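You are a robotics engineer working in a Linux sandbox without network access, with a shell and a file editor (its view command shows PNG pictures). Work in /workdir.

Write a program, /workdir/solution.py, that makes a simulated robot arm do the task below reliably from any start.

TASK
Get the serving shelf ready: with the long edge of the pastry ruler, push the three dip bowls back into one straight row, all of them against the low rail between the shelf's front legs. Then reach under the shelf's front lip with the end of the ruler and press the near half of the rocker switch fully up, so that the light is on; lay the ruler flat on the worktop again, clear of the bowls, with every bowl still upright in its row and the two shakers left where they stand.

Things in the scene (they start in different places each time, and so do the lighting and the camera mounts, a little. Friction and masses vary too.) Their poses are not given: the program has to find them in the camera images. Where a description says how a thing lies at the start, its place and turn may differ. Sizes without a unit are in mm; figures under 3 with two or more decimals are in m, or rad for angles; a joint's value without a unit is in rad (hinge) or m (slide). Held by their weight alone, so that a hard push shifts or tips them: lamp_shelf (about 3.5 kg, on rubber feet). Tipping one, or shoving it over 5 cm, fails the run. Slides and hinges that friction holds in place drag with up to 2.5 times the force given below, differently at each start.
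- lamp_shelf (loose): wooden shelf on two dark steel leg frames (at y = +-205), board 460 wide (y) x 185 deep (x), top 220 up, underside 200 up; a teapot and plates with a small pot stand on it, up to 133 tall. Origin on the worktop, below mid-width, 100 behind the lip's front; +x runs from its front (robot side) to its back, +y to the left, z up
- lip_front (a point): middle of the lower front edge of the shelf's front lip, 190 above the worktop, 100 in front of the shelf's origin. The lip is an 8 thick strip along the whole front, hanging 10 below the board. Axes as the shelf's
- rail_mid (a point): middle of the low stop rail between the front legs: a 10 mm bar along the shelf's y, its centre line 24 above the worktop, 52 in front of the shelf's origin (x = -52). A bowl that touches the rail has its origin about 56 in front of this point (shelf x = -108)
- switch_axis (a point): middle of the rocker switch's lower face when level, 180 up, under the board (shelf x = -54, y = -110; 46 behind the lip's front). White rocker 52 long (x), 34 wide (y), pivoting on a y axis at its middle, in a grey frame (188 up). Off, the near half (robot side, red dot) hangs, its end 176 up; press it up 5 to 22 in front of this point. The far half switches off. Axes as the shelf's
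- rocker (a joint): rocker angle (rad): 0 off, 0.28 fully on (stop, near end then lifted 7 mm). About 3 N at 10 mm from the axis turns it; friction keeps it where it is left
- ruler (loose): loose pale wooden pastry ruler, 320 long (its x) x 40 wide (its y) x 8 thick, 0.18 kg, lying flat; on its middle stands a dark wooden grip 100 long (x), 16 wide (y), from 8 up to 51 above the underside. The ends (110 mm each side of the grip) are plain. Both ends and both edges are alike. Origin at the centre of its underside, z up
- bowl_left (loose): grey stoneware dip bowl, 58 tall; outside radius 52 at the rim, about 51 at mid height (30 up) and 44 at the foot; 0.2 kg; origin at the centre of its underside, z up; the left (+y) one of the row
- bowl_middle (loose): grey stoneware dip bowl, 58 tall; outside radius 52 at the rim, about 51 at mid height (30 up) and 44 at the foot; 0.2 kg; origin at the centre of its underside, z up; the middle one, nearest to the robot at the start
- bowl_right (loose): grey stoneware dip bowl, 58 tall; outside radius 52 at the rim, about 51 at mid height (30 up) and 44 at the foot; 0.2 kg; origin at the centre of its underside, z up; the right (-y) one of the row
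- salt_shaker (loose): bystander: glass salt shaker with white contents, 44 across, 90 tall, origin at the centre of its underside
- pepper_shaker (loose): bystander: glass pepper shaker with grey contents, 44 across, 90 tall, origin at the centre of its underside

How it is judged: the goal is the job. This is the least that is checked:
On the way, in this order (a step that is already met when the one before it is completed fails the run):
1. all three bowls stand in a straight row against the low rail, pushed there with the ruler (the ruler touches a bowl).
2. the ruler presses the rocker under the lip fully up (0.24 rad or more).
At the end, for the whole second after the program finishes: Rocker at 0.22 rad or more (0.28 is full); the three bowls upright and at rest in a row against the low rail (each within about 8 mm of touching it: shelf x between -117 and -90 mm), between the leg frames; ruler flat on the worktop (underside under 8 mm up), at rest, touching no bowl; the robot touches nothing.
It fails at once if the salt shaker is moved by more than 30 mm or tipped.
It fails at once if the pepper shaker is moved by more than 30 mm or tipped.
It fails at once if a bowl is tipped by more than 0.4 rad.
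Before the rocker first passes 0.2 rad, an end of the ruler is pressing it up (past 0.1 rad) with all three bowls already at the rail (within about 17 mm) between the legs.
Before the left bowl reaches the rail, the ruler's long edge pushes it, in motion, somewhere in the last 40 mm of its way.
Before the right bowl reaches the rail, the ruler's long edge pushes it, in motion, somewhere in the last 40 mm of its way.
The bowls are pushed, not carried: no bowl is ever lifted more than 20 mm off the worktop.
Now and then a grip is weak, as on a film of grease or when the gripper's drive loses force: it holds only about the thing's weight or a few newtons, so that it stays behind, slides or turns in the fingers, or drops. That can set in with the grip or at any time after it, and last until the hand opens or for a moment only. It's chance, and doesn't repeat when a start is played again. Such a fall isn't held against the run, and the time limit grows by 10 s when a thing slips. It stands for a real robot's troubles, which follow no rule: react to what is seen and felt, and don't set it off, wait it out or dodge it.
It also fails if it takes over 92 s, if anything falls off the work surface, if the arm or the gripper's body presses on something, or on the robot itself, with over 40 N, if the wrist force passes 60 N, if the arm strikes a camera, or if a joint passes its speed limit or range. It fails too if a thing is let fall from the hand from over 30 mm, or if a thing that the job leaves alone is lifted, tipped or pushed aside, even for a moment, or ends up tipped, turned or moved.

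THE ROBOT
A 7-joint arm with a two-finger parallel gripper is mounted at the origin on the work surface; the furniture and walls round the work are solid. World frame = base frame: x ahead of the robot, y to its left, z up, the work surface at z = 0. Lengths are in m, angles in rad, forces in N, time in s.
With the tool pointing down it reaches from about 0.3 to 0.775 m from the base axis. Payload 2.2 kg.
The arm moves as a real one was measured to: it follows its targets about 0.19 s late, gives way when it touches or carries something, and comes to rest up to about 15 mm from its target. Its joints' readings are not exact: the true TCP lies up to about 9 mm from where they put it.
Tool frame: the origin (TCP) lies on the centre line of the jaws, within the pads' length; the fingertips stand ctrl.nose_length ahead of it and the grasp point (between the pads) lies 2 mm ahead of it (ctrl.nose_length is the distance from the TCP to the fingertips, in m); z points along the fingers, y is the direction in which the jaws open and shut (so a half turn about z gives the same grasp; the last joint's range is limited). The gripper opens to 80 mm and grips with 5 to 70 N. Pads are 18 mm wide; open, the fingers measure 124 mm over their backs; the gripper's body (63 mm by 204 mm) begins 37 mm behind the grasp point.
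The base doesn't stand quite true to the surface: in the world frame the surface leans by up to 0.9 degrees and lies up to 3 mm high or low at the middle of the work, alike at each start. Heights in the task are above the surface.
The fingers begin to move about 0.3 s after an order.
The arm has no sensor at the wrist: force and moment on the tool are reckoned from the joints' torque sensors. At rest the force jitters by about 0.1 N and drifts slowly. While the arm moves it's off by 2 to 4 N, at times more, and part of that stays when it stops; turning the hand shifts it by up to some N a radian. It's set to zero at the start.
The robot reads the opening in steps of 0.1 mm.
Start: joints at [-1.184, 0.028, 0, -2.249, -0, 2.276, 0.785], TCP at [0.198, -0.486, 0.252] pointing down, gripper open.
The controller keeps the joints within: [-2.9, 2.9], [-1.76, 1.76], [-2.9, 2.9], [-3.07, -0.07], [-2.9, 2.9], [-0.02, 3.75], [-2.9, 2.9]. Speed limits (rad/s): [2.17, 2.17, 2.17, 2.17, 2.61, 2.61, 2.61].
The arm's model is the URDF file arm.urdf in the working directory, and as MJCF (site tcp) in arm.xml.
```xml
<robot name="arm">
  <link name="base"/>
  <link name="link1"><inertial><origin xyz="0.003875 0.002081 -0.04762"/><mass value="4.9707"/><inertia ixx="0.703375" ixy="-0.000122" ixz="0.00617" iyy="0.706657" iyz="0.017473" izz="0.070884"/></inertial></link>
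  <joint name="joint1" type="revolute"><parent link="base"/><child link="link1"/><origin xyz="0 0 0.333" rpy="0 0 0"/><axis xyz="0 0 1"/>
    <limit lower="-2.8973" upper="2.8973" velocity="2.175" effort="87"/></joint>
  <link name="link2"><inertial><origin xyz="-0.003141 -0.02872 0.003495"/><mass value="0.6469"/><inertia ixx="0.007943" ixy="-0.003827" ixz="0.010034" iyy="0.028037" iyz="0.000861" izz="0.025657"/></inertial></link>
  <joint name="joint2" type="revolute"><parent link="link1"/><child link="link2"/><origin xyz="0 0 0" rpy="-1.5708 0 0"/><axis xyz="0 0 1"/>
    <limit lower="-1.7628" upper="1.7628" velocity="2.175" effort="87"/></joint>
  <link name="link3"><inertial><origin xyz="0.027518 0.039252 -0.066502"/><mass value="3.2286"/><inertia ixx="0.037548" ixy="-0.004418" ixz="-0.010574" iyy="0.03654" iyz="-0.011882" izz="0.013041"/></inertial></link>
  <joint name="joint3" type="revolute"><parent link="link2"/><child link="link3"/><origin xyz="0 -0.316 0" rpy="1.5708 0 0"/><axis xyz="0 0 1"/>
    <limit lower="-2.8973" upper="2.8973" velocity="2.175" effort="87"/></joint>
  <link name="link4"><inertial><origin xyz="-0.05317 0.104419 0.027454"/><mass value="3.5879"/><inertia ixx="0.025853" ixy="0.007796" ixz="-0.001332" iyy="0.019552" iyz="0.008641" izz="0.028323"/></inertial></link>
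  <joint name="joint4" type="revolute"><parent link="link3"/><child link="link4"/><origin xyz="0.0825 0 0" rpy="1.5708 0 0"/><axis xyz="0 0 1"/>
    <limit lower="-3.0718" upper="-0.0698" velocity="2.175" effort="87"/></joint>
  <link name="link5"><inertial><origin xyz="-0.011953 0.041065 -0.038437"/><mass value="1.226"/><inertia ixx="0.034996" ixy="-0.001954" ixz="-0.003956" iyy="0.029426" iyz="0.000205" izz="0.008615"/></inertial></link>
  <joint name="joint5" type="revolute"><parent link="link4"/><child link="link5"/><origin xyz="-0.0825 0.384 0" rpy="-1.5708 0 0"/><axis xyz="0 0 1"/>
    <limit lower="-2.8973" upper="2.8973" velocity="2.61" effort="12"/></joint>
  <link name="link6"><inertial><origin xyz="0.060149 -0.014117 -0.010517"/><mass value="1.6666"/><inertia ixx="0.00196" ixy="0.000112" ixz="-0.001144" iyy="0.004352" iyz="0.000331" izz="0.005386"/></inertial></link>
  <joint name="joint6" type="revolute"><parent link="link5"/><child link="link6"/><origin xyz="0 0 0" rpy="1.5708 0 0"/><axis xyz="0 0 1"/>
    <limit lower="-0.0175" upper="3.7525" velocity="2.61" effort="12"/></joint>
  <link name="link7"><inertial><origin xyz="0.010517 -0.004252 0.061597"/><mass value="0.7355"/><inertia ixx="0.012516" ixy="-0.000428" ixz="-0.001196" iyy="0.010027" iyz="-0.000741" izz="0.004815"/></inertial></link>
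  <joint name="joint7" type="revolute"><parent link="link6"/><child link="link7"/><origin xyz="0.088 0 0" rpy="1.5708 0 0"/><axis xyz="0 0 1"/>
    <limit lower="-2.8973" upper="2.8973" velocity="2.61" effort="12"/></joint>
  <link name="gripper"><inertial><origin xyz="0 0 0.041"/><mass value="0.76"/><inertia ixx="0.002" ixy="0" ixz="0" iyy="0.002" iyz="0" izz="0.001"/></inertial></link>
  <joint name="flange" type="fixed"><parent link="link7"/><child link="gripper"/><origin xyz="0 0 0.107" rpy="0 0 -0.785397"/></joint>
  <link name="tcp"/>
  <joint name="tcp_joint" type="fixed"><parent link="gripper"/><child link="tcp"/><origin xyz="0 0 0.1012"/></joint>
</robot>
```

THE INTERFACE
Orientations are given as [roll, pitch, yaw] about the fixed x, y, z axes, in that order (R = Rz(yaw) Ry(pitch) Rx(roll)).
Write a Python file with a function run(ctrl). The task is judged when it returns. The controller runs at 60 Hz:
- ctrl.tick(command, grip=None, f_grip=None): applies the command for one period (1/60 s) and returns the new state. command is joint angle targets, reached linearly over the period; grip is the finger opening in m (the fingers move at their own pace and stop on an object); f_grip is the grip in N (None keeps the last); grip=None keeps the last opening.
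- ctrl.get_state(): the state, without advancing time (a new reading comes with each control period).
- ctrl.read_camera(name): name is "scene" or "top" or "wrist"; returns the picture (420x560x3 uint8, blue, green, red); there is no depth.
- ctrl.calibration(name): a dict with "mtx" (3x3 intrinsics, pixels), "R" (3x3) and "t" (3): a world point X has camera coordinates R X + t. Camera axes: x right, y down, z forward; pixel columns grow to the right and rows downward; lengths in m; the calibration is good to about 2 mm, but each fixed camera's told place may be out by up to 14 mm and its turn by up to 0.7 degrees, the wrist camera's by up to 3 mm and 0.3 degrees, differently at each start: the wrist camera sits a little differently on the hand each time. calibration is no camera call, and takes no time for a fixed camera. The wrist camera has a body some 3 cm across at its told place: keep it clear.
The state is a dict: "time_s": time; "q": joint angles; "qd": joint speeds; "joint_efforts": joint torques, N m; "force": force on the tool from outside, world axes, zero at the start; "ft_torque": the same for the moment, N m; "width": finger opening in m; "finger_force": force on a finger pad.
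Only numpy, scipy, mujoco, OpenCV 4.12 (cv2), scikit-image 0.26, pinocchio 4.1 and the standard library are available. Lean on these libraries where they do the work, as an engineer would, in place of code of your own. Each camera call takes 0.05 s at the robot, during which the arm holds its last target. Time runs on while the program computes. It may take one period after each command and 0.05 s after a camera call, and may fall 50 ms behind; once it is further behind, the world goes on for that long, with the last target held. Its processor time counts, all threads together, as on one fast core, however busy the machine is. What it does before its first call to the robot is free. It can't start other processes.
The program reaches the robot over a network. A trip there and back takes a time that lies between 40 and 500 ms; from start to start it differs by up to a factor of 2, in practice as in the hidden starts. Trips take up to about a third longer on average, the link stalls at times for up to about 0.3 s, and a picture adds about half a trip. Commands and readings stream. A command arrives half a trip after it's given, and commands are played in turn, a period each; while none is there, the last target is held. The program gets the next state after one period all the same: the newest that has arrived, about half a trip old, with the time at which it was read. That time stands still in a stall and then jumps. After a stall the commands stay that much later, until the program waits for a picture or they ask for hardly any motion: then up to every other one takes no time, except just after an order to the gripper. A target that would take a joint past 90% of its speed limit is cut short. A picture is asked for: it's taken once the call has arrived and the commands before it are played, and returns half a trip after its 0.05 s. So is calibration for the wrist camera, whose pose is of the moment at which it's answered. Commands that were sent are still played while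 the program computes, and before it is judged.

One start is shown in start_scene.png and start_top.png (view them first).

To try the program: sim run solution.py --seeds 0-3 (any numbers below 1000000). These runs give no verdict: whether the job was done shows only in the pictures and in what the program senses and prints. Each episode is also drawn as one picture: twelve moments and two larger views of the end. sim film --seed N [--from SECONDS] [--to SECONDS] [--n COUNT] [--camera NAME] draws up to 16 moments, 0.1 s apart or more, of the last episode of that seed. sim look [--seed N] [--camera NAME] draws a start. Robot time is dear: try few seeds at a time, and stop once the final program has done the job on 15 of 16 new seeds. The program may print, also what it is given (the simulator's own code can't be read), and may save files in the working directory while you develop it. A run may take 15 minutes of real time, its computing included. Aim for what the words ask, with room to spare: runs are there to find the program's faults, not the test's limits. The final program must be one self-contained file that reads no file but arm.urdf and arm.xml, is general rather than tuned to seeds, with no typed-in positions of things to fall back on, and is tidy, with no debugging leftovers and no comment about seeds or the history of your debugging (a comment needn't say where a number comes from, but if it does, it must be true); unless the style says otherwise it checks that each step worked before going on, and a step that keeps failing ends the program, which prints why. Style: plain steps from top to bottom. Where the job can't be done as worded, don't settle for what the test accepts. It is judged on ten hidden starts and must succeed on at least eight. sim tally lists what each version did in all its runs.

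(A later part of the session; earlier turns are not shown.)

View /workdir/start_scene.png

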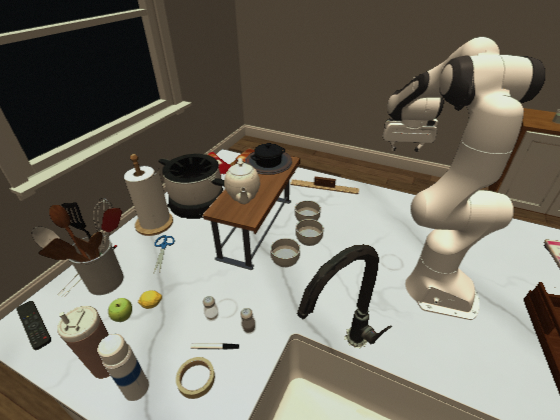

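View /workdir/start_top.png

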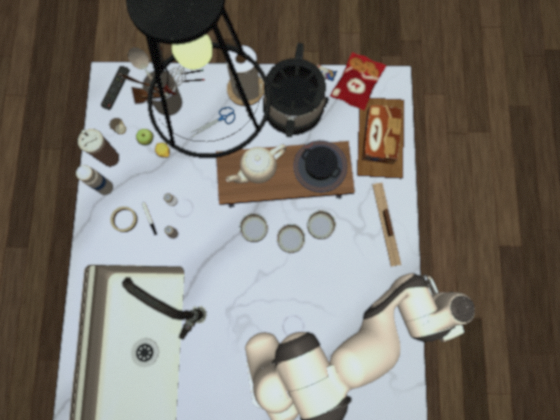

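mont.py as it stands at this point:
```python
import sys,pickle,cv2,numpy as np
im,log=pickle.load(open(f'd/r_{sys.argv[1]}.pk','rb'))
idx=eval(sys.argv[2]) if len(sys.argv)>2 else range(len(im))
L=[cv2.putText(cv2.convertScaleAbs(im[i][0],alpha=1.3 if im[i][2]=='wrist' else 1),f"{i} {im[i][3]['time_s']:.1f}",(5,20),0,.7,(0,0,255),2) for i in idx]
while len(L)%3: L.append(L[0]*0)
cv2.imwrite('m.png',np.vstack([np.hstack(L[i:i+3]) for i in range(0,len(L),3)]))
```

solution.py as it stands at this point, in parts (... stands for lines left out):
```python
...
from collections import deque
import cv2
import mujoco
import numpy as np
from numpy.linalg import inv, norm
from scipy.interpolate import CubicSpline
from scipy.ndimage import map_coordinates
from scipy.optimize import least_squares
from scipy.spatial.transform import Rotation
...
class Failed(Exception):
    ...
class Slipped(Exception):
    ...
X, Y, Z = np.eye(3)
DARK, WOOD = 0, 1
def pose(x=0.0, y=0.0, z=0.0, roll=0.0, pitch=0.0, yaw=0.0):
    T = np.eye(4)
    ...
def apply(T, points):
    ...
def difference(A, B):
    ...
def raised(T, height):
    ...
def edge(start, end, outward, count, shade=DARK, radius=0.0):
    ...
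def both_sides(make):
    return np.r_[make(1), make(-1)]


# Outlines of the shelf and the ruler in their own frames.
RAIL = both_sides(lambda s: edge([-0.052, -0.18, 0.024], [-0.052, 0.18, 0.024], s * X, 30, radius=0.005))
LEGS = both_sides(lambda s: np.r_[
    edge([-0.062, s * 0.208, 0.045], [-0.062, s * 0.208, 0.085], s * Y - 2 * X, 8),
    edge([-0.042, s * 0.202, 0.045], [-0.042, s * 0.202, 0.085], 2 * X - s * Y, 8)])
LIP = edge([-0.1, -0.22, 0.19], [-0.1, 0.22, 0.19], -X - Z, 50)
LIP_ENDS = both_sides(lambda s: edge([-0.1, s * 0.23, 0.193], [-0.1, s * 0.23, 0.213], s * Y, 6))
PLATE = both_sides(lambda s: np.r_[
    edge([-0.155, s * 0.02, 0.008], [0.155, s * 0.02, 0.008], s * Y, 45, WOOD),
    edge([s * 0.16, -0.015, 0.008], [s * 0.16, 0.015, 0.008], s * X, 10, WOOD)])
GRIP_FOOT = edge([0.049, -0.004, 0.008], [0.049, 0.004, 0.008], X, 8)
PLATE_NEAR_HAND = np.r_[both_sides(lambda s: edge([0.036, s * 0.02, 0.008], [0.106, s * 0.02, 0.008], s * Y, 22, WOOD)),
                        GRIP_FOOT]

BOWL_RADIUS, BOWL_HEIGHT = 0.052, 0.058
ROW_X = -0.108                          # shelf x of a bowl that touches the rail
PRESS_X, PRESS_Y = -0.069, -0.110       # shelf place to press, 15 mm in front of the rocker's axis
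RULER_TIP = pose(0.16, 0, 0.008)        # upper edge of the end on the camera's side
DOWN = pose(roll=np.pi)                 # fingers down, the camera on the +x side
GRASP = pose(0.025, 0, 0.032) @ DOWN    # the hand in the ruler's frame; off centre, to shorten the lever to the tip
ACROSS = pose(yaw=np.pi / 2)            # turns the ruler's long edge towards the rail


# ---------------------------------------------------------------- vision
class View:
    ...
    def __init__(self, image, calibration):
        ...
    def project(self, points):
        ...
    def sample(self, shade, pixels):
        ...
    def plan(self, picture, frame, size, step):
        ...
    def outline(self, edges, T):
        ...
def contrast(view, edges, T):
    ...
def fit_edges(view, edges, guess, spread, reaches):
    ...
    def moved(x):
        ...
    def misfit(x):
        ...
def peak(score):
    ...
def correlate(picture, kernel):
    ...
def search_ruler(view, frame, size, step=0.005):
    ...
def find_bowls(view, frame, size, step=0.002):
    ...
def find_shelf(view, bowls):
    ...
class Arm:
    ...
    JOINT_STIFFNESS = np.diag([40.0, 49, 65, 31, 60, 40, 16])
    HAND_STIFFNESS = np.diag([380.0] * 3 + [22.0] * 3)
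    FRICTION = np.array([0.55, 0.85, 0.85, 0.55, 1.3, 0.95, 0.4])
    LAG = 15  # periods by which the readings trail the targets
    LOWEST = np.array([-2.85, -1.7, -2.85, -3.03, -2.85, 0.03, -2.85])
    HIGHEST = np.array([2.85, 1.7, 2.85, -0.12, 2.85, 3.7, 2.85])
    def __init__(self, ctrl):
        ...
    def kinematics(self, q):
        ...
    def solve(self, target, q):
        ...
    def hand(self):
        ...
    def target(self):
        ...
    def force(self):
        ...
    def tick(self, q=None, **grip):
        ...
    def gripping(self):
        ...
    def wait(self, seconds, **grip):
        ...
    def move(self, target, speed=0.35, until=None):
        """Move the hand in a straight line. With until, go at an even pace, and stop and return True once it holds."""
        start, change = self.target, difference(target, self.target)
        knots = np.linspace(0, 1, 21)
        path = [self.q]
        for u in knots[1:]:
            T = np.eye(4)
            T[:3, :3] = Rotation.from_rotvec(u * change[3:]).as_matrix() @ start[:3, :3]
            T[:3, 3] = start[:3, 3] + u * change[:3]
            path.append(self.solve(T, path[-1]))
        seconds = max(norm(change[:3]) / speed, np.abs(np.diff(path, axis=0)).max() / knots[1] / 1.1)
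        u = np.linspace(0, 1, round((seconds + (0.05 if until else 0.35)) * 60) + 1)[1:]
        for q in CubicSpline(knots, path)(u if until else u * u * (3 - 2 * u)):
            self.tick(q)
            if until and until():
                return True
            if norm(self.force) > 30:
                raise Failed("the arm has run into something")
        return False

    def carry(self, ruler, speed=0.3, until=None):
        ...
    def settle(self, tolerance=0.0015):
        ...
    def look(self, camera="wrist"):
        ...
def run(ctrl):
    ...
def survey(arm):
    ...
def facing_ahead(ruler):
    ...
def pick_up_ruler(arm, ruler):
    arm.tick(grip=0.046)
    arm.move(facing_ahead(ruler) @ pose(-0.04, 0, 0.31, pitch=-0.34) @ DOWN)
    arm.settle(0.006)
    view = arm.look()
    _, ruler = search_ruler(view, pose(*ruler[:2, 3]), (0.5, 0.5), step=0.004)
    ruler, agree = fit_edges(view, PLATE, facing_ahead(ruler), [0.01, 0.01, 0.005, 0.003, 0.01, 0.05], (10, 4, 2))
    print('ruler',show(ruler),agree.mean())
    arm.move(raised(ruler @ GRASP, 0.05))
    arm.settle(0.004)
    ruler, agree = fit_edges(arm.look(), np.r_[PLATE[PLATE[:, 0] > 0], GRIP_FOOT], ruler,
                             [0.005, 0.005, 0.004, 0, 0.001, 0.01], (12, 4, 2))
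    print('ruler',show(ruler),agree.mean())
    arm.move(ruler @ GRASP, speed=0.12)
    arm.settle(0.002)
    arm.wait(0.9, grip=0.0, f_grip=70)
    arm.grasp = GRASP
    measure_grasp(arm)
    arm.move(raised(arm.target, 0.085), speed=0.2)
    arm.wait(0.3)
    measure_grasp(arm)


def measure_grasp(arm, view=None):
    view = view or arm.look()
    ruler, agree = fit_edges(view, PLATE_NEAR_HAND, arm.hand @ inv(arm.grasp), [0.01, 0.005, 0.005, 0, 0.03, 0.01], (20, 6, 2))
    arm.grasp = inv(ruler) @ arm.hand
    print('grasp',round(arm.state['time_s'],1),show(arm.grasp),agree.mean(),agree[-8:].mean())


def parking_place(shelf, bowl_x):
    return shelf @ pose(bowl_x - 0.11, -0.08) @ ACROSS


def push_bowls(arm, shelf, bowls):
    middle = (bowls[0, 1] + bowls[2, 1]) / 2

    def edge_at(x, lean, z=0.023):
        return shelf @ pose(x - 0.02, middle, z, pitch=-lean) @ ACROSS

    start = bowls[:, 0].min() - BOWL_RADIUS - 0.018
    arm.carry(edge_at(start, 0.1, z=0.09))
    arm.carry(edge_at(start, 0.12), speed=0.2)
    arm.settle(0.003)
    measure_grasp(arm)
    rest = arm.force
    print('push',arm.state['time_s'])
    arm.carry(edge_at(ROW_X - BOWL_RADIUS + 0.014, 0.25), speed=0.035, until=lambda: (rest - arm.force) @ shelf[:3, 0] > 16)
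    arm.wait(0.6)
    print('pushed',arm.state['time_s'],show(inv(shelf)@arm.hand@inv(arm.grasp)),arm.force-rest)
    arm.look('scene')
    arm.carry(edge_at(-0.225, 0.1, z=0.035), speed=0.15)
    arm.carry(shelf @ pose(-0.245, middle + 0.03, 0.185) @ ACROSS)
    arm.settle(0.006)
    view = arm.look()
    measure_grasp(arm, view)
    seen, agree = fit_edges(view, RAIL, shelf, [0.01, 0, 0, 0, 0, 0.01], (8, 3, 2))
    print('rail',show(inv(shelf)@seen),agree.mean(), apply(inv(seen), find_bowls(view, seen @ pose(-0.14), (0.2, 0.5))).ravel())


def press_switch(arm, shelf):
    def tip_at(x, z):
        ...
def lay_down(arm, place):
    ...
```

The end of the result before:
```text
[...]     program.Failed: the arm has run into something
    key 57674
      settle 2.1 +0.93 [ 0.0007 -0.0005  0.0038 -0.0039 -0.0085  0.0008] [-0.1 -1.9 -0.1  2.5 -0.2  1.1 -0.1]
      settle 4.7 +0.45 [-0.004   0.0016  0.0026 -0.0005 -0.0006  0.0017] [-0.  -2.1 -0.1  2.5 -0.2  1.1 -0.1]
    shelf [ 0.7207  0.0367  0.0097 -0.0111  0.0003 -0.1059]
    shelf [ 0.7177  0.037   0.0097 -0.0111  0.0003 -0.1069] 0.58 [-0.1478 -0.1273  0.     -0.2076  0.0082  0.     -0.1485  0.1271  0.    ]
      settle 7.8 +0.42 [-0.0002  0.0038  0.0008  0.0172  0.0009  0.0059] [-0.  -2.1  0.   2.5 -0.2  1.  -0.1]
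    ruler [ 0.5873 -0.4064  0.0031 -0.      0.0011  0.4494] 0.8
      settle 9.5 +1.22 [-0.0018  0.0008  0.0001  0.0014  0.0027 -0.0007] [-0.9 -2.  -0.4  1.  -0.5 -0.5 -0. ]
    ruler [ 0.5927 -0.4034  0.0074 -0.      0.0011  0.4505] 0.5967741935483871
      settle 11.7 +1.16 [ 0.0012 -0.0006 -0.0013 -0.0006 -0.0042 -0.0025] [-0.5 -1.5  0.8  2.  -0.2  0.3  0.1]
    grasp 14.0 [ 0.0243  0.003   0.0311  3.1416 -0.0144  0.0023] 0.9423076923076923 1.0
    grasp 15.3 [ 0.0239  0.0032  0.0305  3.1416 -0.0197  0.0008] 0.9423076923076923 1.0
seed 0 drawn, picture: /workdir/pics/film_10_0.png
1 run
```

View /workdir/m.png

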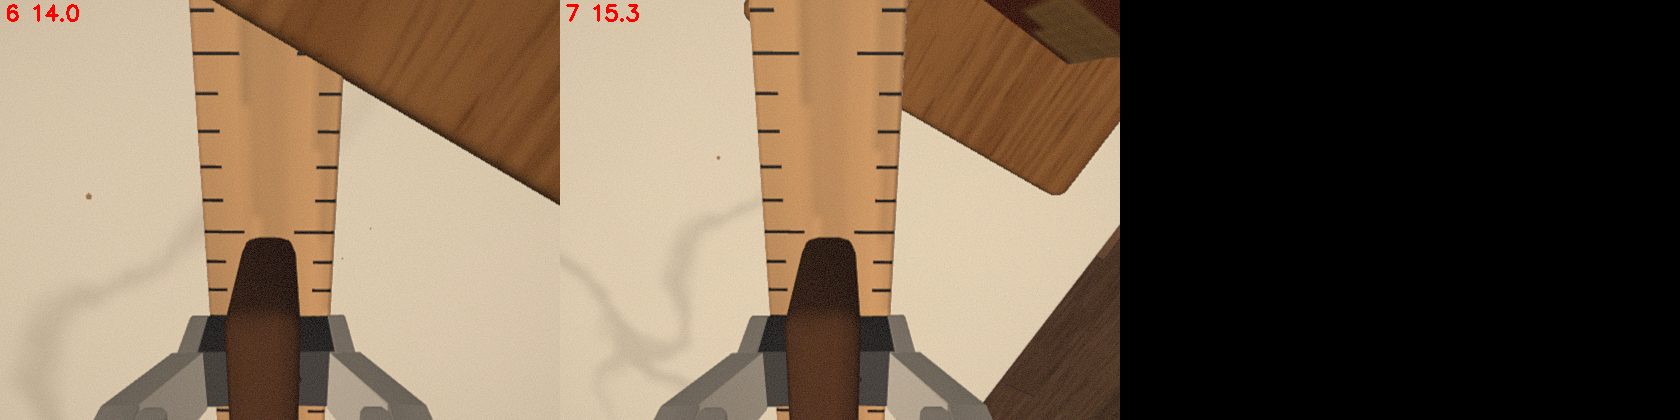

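```bash
cd /workdir; sim film --seed 0 --from 15.5 --to 18.4 --n 12 --camera top; cat > lg.py <<'E'
from solution import *
import pickle,sys
np.set_printoptions(precision=4,suppress=True,linewidth=200)
def show(T): return np.r_[T[:3,3],Rotation.from_matrix(T[:3,:3]).as_euler('xyz')]
im,log=pickle.load(open(f'd/r_{sys.argv[1]}.pk','rb'))
class C:
    def get_state(s): return log[0][1]
a=Arm(C())
for q,s,T in log[::int(sys.argv[4])]:
    if float(sys.argv[2])<=s['time_s']<=float(sys.argv[3]): H=a.kinematics(s['q'])[0]; print('%.2f'%s['time_s'],T[:3,3],(difference(H,T)*1000).round(1),s['force'].round(1),s['ft_torque'].round(2),round(s['width'],4),round(s['finger_force']))
E
python3 lg.py 57674 15 19 6
```

```text
picture: /workdir/pics/part_0_0.png
15.03 [ 0.6152 -0.3924  0.1243] [ 6.1 -3.2  0.4 -6.1 -9.2  1.8] [-7.8 -4.3 -2.4] [-0.79  1.33  0.42] 0.0156 70
15.34 [ 0.615  -0.392   0.1244] [ 2.9 -1.5 -3.8 -0.4 -0.3  0.8] [-8.  -5.6 -2.4] [-0.96  1.36  0.44] 0.0156 70
15.43 [ 0.6135 -0.3882  0.1244] [ 4.3 -5.2 -4.   0.2  0.7 -7.1] [-8.2 -5.8 -2.4] [-1.02  1.4   0.46] 0.0156 70
15.54 [ 0.6105 -0.3808  0.1245] [  7.3 -12.2  -4.3   1.2   2.4 -21.7] [-8.3 -6.5 -2.4] [-1.12  1.41  0.46] 0.0156 70
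15.64 [ 0.6062 -0.3703  0.1246] [ 11.8 -21.   -5.6   1.1   3.5 -39.6] [-5.9 -6.  -3.1] [-1.04  1.01  0.34] 0.0156 70
15.73 [ 0.6008 -0.3568  0.1247] [ 16.7 -30.5  -7.4   1.4   3.7 -60.3] [-5.3 -5.7 -2.6] [-0.97  0.93  0.31] 0.0156 70
15.84 [ 0.5943 -0.3407  0.1249] [ 21.3 -38.6  -9.1   3.    2.8 -76.3] [-8.9 -6.  -2.8] [-1.01  1.55  0.48] 0.0156 70
15.93 [ 0.5868 -0.3222  0.1251] [ 26.  -47.2 -10.    4.6   3.2 -93.4] [-7.8 -3.4 -3.8] [-0.63  1.37  0.42] 0.0156 70
16.04 [ 0.5785 -0.3016  0.1253] [  29.8  -52.3  -10.3    5.8    3.5 -103.7] [-6.9 -6.9 -2.7] [-1.16  1.23  0.4 ] 0.0156 70
16.14 [ 0.5694 -0.2793  0.1256] [  33.4  -57.   -10.2    7.1    4.4 -114.4] [-8.2 -6.6 -3. ] [-1.14  1.46  0.47] 0.0156 70
16.24 [ 0.5598 -0.2555  0.1258] [  36.5  -60.5  -10.1    8.3    5.7 -123.3] [-7.5 -6.2 -1.3] [-0.97  1.37  0.42] 0.0156 70
16.33 [ 0.5497 -0.2305  0.1261] [  39.4  -65.   -10.     9.9    7.6 -134.5] [-9.5 -6.2 -1.4] [-1.    1.72  0.53] 0.0156 70
16.44 [ 0.5392 -0.2046  0.1264] [  40.1  -64.8   -9.9   11.1    9.  -136.4] [-6.  -6.1 -3.3] [-1.04  1.07  0.36] 0.0156 70
16.54 [ 0.5285 -0.1781  0.1266] [  43.5  -69.5   -8.4    6.6   -2.8 -153.6] [  0.7 -17.3  -4.7] [-3.95 -0.39 -1.52] 0.0161 73
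16.64 [ 0.5176 -0.1512  0.1269] [  47.9  -83.2   -4.8   -2.9  -21.7 -183.2] [ -3.2 -16.1  -4. ] [-3.34  0.37 -0.91] 0.0159 71
16.74 [ 0.5068 -0.1244  0.1272] [  49.6  -90.1   -3.2   -3.1  -25.9 -197.1] [ -1.7 -17.1  -3.5] [-3.45  0.09 -0.9 ] 0.0159 71
16.84 [ 0.496  -0.0978  0.1275] [  51.4  -90.1   -2.2   -0.4  -27.9 -198.8] [ -0.1 -17.3  -1.6] [-3.42 -0.15 -0.75] 0.0159 70
16.94 [ 0.4855 -0.0718  0.1278] [  52.3  -84.6   -1.8    3.8  -25.9 -189.7] [ -0.6 -16.9  -4.8] [-3.4  -0.12 -0.44] 0.0158 70
17.04 [ 0.4753 -0.0466  0.128 ] [  52.   -76.9   -1.7    7.7  -23.4 -176.9] [  0.  -13.7  -1.4] [-2.71 -0.2  -0.28] 0.0158 69
17.14 [ 0.4656 -0.0226  0.1283] [  49.1  -72.7   -1.7    9.6  -20.1 -166.9] [ -3.7 -17.7  -3.3] [-2.93 -0.02 -0.15] 0.0158 69
17.23 [ 0.4565 -0.      0.1285] [  45.6  -73.7   -2.    10.9  -17.3 -165.9] [ -4.  -19.9  -3.2] [-3.21 -0.07 -0.18] 0.0158 70
17.33 [0.448  0.0209 0.1288] [  41.3  -72.1   -2.2   12.6  -15.7 -172.2] [ -3.8 -21.9  -5.3] [-3.48 -0.25 -1.35] 0.0158 70
17.44 [0.4404 0.0397 0.129 ] [  36.8  -69.2   -2.3   14.7  -15.6 -181.1] [ -5.5 -24.2  -4.7] [-3.83 -0.05 -1.5 ] 0.0158 70
17.54 [0.4337 0.0563 0.1291] [  33.7  -65.9   -2.3   16.7  -15.  -184.5] [ -4.9 -22.3  -6.3] [-3.56 -0.17 -1.73] 0.0159 70
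17.64 [0.4281 0.0702 0.1293] [  30.5  -60.2   -2.1   18.3  -14.  -182. ] [ -3.8 -23.1  -7.2] [-3.78 -0.33 -1.91] 0.0159 71
17.73 [0.4236 0.0813 0.1294] [  27.7  -54.8   -1.9   19.   -13.2 -177.3] [ -5.2 -20.3  -4.6] [-3.26 -0.09 -1.92] 0.0159 71
17.84 [0.4204 0.0892 0.1295] [  23.4  -45.4   -1.5   18.8  -13.  -162.9] [ -4.3 -19.4  -4.7] [-3.12 -0.24 -2.  ] 0.0159 71
17.94 [0.4186 0.0936 0.1295] [  16.8  -42.    -1.6   17.5  -10.2 -167.6] [ -5.5 -26.6  -4. ] [-4.05 -0.24 -2.72] 0.0159 71
18.03 [0.4183 0.0944 0.1291] [  11.8  -39.9   -1.2   15.5   -9.3 -165.2] [ -4.9 -27.5  -3. ] [-4.16 -0.51 -2.99] 0.016 72
18.13 [0.4182 0.0944 0.1232] [   8.9  -37.8    4.9   14.8   -6.8 -165. ] [ -5.5 -27.4  -4.3] [-4.13 -0.53 -3.22] 0.0161 73
18.23 [0.4181 0.0942 0.1121] [   8.1  -37.1   15.8   15.1   -3.9 -164.4] [ -5.1 -27.2  -5. ] [-4.14 -0.48 -3.04] 0.0161 73
18.34 [0.4179 0.0941 0.0984] [   8.9  -37.4   28.7   14.3   -7.9 -162.6] [ -8.7 -29.2   0.8] [-4.3  -0.24 -2.87] 0.016 72
```

View /workdir/pics/part_0_0.png

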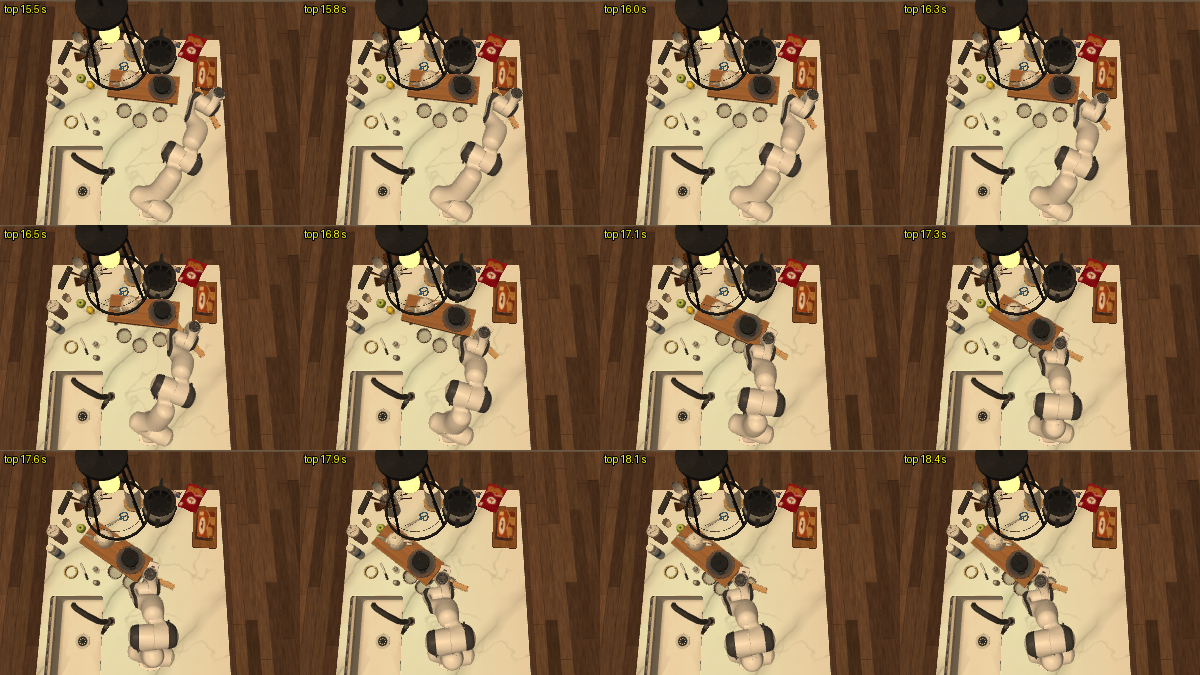

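```bash
cd /workdir; python3 - <<'E'
s=open('solution.py').read()
s=s.replace('''    start = bowls[:, 0].min() - BOWL_RADIUS - 0.018
''','''    start = bowls[:, 0].min() - BOWL_RADIUS - 0.018
    draw_back(arm, shelf)
''')
s=s.replace('''def parking_place(''','''def draw_back(arm, shelf):
    """Bring the ruler far enough in front of the shelf to be turned freely."""
    ruler = inv(shelf) @ arm.target @ inv(arm.grasp)
    if ruler[0, 3] > CLEAR_X + 0.005:
        ruler[0, 3] = CLEAR_X
        arm.carry(shelf @ ruler)


def parking_place(''')
s=s.replace("RULER_TIP =","CLEAR_X = -0.30                         # shelf x at which the ruler can turn without reaching the shelf\nRULER_TIP =",1)
s=s.replace("start, change = self.target, difference(target, self.target)","start, change, rest = self.target, difference(target, self.target), self.force").replace("norm(self.force) > 30","norm(self.force - rest) > 20")
s=s.replace("@ shelf[:3, 0] > 16","@ shelf[:3, 0] > 12")
s=s.replace("                        GRIP_FOOT]\n","""                        GRIP_FOOT]
TICKS = np.concatenate([edge([x, s * 0.0155, 0.008], [x, s * 0.018, 0.008], side * X, 2, radius=0.0005)
                        for x in np.arange(0.04, 0.105, 0.01) for s in (1, -1) for side in (1, -1)])
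""")
s=s.replace("""    arm.grasp = inv(ruler) @ arm.hand
""","""    print('  g0',show(inv(ruler) @ arm.hand))
    ruler, agree = fit_edges(view, np.r_[TICKS, PLATE_NEAR_HAND], ruler, [0.003, 0.003, 0.003, 0, 0.03, 0.01], (6, 2))
    arm.grasp = inv(ruler) @ arm.hand
""")
open('solution.py','w').write(s)
E
cat solution.py hook.py > x.py; sim run x.py --seeds 0; python3 mont.py 57674 "list(range(8,len(im)))"
```

View /workdir/m.png

```text
seed 0: stopped at 15.01 s: the program stopped with an error, or used up its computing time (15.01 s, 0.5 s of it while the program computed)
  peaks (forces smoothed over 0.04 s; joint_speed as a share of its limit): {'wrist_N': 3.09, 'joint_speed': 0.54}
  printed:
    Traceback (most recent call last):
      File "/workdir/x.py", line 527, in run
        try: _run(s)
             ~~~~^^^
      File "/workdir/x.py", line 358, in run
        pick_up_ruler(arm, ruler)
        ~~~~~~~~~~~~~^^^^^^^^^^^^
      File "/workdir/x.py", line 414, in pick_up_ruler
        arm.move(raised(arm.target, 0.085), speed=0.2)
        ~~~~~~~~^^^^^^^^^^^^^^^^^^^^^^^^^^^^^^^^^^^^^^
      File "/workdir/x.py", line 327, in move
        self.tick(q)
        ~~~~~~~~~^^^
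      File "/workdir/x.py", line 304, in tick
        raise Slipped("the fingers have lost their hold")
    program.Slipped: the fingers have lost their hold
    key 57674
      settle 2.1 +0.93 [ 0.0007 -0.0005  0.0038 -0.0039 -0.0085  0.0008] [-0.1 -1.9 -0.1  2.5 -0.2  1.1 -0.1]
      settle 4.8 +0.44 [-0.004   0.0016  0.0026 -0.0003 -0.0007  0.0016] [-0.  -2.1 -0.1  2.5 -0.2  1.1 -0.1]
    shelf [ 0.7207  0.0367  0.0097 -0.0111  0.0003 -0.1059]
    shelf [ 0.7176  0.037   0.0097 -0.0111  0.0003 -0.1067] 0.58 [-0.1478 -0.1273  0.     -0.2076  0.0082  0.     -0.1485  0.1271  0.    ]
      settle 8.0 +0.45 [-0.0003  0.0037  0.0007  0.0171  0.001   0.0056] [ 0.  -2.1  0.1  2.5 -0.2  1.  -0.1]
    ruler [ 0.5872 -0.4064  0.0031 -0.      0.0012  0.4494] 0.8
      settle 9.7 +1.22 [-0.0018  0.001   0.0002  0.0022  0.0022 -0.0009] [-0.8 -2.  -0.2  1.  -0.3 -0.5 -0. ]
    ruler [ 0.5927 -0.4033  0.0074 -0.      0.0012  0.4501] 0.5967741935483871
      settle 11.9 +1.17 [ 0.001  -0.0007 -0.0013 -0.001  -0.0037 -0.0023] [-0.6 -1.4  0.7  2.  -0.2  0.4  0.1]
      g0 [ 0.0244  0.0029  0.031   3.1416 -0.0127  0.0022]
    grasp 14.2 [ 0.0221  0.0027  0.0286  3.1414 -0.0443  0.0058] 0.8055555555555556 0.0
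seed 0 drawn, picture: /workdir/pics/film_11_0.png
1 run
Traceback (most recent call last):
  File "/workdir/mont.py", line 6, in <module>
    cv2.imwrite('m.png',np.vstack([np.hstack(L[i:i+3]) for i in range(0,len(L),3)]))
                        ~~~~~~~~~^^^^^^^^^^^^^^^^^^^^^^^^^^^^^^^^^^^^^^^^^^^^^^^^^^
ValueError: need at least one array to concatenate
```

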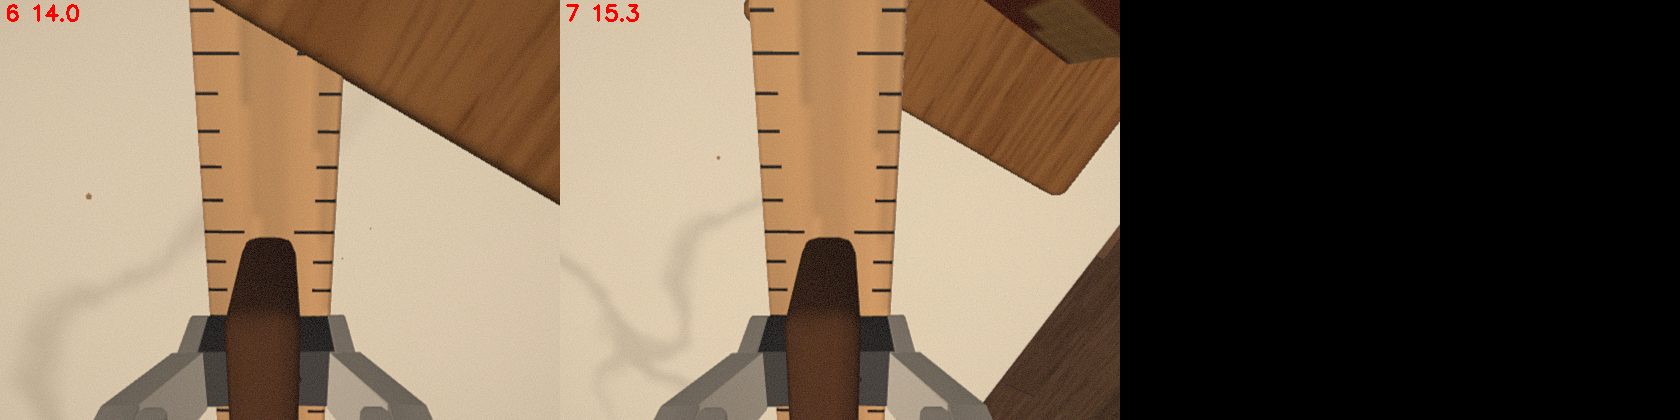

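```bash
cd /workdir; python3 lg.py 57674 14.4 19 2 | cut -c70-; cat > t7.py <<'E'
from solution import *
import pickle
np.set_printoptions(precision=4,suppress=True,linewidth=200)
def show(T): return np.r_[T[:3,3],Rotation.from_matrix(T[:3,:3]).as_euler('xyz')]
im,log=pickle.load(open('d/r_57674.pk','rb'))
class C:
    def get_state(s): return log[0][1]
a=Arm(C())
v=View(*im[6][:2]); H=a.kinematics(im[6][3]['q'])[0]
r,ok=fit_edges(v,PLATE_NEAR_HAND,H@inv(GRASP),[.01,.005,.005,0,.001,.01],(20,6,2)); print(show(inv(r)@H))
from scipy.signal import find_peaks
p=v.plan(v.maps[0],r@pose(.08,0,.008),(.1,.06),.0001)
for row in (135,465):
    pr=p[row-8:row+8].mean(0); print((find_peaks(pr,prominence=.2)[0]-500)*.1+80)
print(np.round(p[300,170:220:3],2))
cv2.imwrite('m.png',v.plan(v.image,r@pose(.08,0,.008),(.1,.06),.0001))
E
python3 t7.py
```

View /workdir/m.png

```text
 [-8.4 -4.  -0.5] [-0.73  1.48  0.46] 0.0156 70
 [-8.5 -4.1 -0.7] [-0.74  1.48  0.46] 0.0156 70
 [-8.4 -4.3 -1.8] [-0.76  1.49  0.47] 0.0156 70
 [-8.6 -4.3 -2.4] [-0.73  1.48  0.45] 0.0156 70
 [-9.1 -4.3 -3.1] [-0.75  1.54  0.49] 0.0156 70
 [-8.6 -4.5 -4.1] [-0.83  1.47  0.46] 0.0156 70
 [-8.3 -5.  -4.4] [-0.93  1.42  0.45] 0.0156 70
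 [-7.7 -4.5 -5.7] [-0.89  1.29  0.42] 0.0156 70
 [-8.1 -3.5 -5.9] [-0.74  1.37  0.43] 0.0156 70
 [-8.9 -4.1 -5.2] [-0.8   1.52  0.48] 0.0156 70
 [-8.  -4.8 -5.4] [-0.92  1.36  0.44] 0.0156 70
 [-7.2 -4.2 -4.5] [-0.78  1.24  0.38] 0.0156 70
 [-7.5 -4.7 -2.6] [-0.8   1.32  0.41] 0.0156 70
 [-7.5 -5.  -4.1] [-0.92  1.27  0.4 ] 0.0156 70
 [-6.8 -5.8 -3.4] [-1.03  1.18  0.38] 0.0156 70
 [-6.9 -5.6 -4. ] [-1.02  1.18  0.39] 0.0156 70
 [-7.7 -4.1 -3.2] [-0.75  1.33  0.4 ] 0.0156 70
 [-8.7 -4.2 -3.3] [-0.81  1.51  0.47] 0.0159 29
[ 0.0248  0.0029  0.0317  3.1416 -0.0001  0.0032]
[40.5 50.9 61.  71.5 81.6 91.9 98.8]
[ 40.7  50.8  61.2  71.4  81.7  91.9 102.1 112.2]
[0.86 0.85 0.84 0.83 0.84 0.83 0.74 0.54 0.39 0.32 0.31 0.31 0.32 0.32 0.32 0.32 0.32]
```

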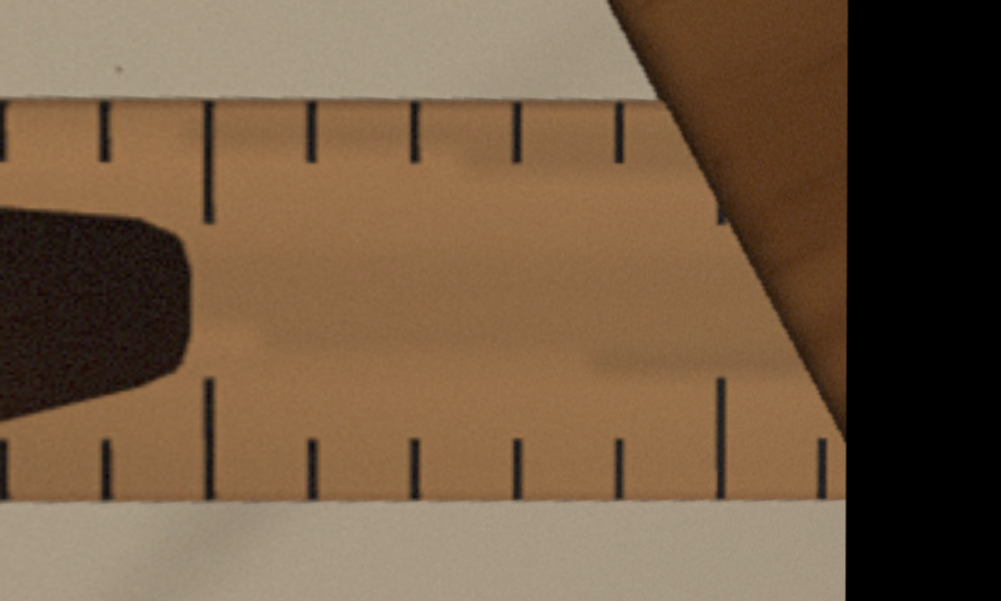

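```bash
cd /workdir; cat > t8.py <<'E'
from solution import *
import pickle,glob
np.set_printoptions(precision=1,suppress=True,linewidth=200)
S=pickle.load(open(sorted(glob.glob('d/s_*'))[0],'rb'))[0]
v=View(*S['A'][:2]); _,r=search_ruler(v,pose(.52,-.33),(.4,.4)); r,ok=fit_edges(v,PLATE,r,[.01,.01,.005,.003,.01,.05],(10,4,2))
from scipy.signal import find_peaks
p=v.plan(v.maps[0],r@pose(0,0,.008),(.36,.06),.0001); w=v.plan(v.maps[1],r@pose(0,0,.008),(.36,.06),.0001)
for row in (135,465):
    pr=p[row-8:row+8].mean(0); print((find_peaks(pr,prominence=.04)[0]-1800)*.1)
x=np.where(w[250:350].mean(0)>.5*w[250:350,300:500].mean())[0]; print((x[[0,-1]]-1800)*.1)
E
python3 t8.py
sed -i 's/edge(\[-0.155, s \* 0.02, 0.008\], \[0.155, s \* 0.02, 0.008\]/edge([-0.155, s * 0.0195, 0.008], [0.155, s * 0.0195, 0.008]/; s/edge(\[s \* 0.16, -0.015, 0.008\], \[s \* 0.16, 0.015, 0.008\]/edge([s * 0.1595, -0.015, 0.008], [s * 0.1595, 0.015, 0.008]/; s/edge(\[0.049, -0.004, 0.008\], \[0.049, 0.004, 0.008\]/edge([0.05, -0.004, 0.012], [0.05, 0.004, 0.012]/; s/edge(\[0.036, s \* 0.02, 0.008\], \[0.106, s \* 0.02, 0.008\]/edge([0.036, s * 0.0195, 0.008], [0.106, s * 0.0195, 0.008]/' solution.py; python3 t7.py
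cat solution.py hook.py > x.py; sim run x.py --seeds 0; python3 mont.py 57674 "list(range(8,len(im)))"
```

View /workdir/m.png

```text
[-150.4 -140.3 -129.9 -119.8 -110.   -99.8  -89.3  -79.4  -69.4  -59.2  -28.    -8.    11.3   41.1   51.6   61.    71.2   81.1   91.2  101.   111.   121.1  130.8  140.6  150.9]
[-150.3 -140.2 -130.1 -119.7 -109.6  -99.7  -89.4  -79.2  -69.4  -59.1  -48.8  -39.1  -28.8  -19.    -8.8    1.3   11.2   21.5   31.2   41.2   51.4   61.1   71.4   81.1   91.4  101.3  110.9  121.1
  131.2  140.9  150.8]
[-159.9  160.1]
[ 0.0228  0.0029  0.029   3.1416 -0.0001  0.0037]
[39.8 50.  59.9 70.1 80.  90.  96.5]
[ 40.1  49.9  60.1  70.   80.1  90.   99.9 109.8]
[0.83 0.84 0.84 0.77 0.59 0.42 0.33 0.31 0.31 0.32 0.32 0.32 0.32 0.32 0.32 0.32 0.32]
seed 0: ran (46.67 s, 0.38 s of it while the program computed)
  peaks (forces smoothed over 0.04 s; joint_speed as a share of its limit): {'wrist_N': 8.92, 'joint_speed': 0.54}
  printed:
    key 57674
      settle 2.1 +0.93 [ 0.0007 -0.0005  0.0038 -0.0039 -0.0085  0.0008] [-0.1 -1.9 -0.1  2.5 -0.2  1.1 -0.1]
      settle 4.6 +0.43 [-0.0039  0.0016  0.0027 -0.0003 -0.0008  0.0017] [-0.1 -2.  -0.1  2.5 -0.2  1.1 -0.1]
    shelf [ 0.7207  0.0367  0.0097 -0.0111  0.0003 -0.1059]
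    shelf [ 0.7176  0.037   0.0097 -0.0111  0.0003 -0.1065] 0.58 [-0.1478 -0.1273  0.     -0.2076  0.0082  0.     -0.1485  0.1271  0.    ]
      settle 7.8 +0.43 [-0.0002  0.0039  0.0009  0.0172  0.0008  0.006 ] [-0.  -2.   0.   2.5 -0.2  1.  -0.1]
    ruler [ 0.5905 -0.405   0.0119 -0.      0.0015  0.4493] 0.7909090909090909
      settle 9.5 +1.23 [-0.0018  0.0009  0.      0.0012  0.0026 -0.0006] [-0.9 -2.  -0.4  1.  -0.5 -0.5 -0. ]
    ruler [ 0.5938 -0.4031  0.0113 -0.      0.0015  0.4502] 0.5967741935483871
      settle 11.8 +1.18 [ 0.0011 -0.0006 -0.0013 -0.0005 -0.0037 -0.0027] [-0.5 -1.4  0.8  2.  -0.2  0.4  0.1]
      g0 [ 0.0235  0.0031  0.0322  3.1416 -0.012   0.0029]
    grasp 14.1 [ 0.0237  0.003   0.0325  3.1416 -0.0096  0.0038] 0.9259259259259259 1.0
      g0 [ 0.0233  0.0032  0.0318  3.1416 -0.0152  0.0021]
    grasp 15.3 [ 0.0235  0.0032  0.0322  3.1416 -0.0101  0.0037] 0.9629629629629629 1.0
      settle 19.5 +1.18 [-0.0027 -0.0007  0.0002 -0.0002  0.0016  0.0017] [ 0.3 -3.2  0.1  1.9  0.4  0.7  0. ]
      g0 [ 0.0233  0.0032  0.032   3.1416 -0.0123  0.0027]
    grasp 20.9 [ 0.0236  0.0031  0.0324  3.1416 -0.0082  0.0037] 1.0 1.0
    push 20.875
    pushed 25.175 [-0.1739  0.001   0.0229 -0.239   0.0006  1.5699] [-5.7156  1.2541  0.5948]
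      settle 26.9 +0.71 [ 0.0002 -0.0003 -0.0002 -0.0032  0.0112 -0.0005] [ 0.2 -3.   0.3  1.9  0.4  0.4  0. ]
      g0 [ 0.0234  0.0031  0.0321  3.1416 -0.0119  0.0025]
    grasp 28.0 [ 0.0236  0.0031  0.0324  3.1416 -0.0085  0.0035] 1.0 1.0
    rail [ 0.0054  0.      0.     -0.      0.      0.0044] 0.31666666666666665 [-0.1126 -0.1215  0.     -0.1124  0.0144  0.     -0.1196  0.1322  0.    ]
      settle 30.4 +0.90 [ 0.0009 -0.0006 -0.001   0.0008  0.0031 -0.0004] [-0.3 -2.3  0.6  2.1  0.5  0.2  0. ]
      g0 [ 0.0236  0.0031  0.0321  3.1416 -0.0092  0.0033]
    grasp 31.6 [ 0.0237  0.0031  0.0324  3.1416 -0.0071  0.0042] 1.0 1.0
    press 31.7667
    pressed 35.7917 [-0.0747 -0.1111  0.1875 -0.0026 -0.0241 -0.0022] [-0.0636 -0.719  -8.3477]
      g0 [ 0.0239  0.0028  0.0325 -3.1416 -0.0506 -0.    ]
    grasp 36.0 [ 0.0239  0.0028  0.0326 -3.1416 -0.0531 -0.0005] 1.0 1.0
      g0 [ 0.0237  0.0028  0.0321  3.1416 -0.0333 -0.0002]
    grasp 37.4 [ 0.024   0.0028  0.0326  3.1416 -0.0283 -0.0003] 1.0 1.0
      settle 41.0 +0.46 [-0.0001 -0.0002  0.0028 -0.0039 -0.0058  0.0074] [-0.3 -2.4  0.5  2.1  0.4  0.2  0. ]
    down 43.0167 [ 0.0008 -0.0013 -0.0051 -0.003  -0.0045 -0.008 ] [-2.5864 -0.3184  9.5764]
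seed 0 drawn, picture: /workdir/pics/film_12_0.png
1 run
```

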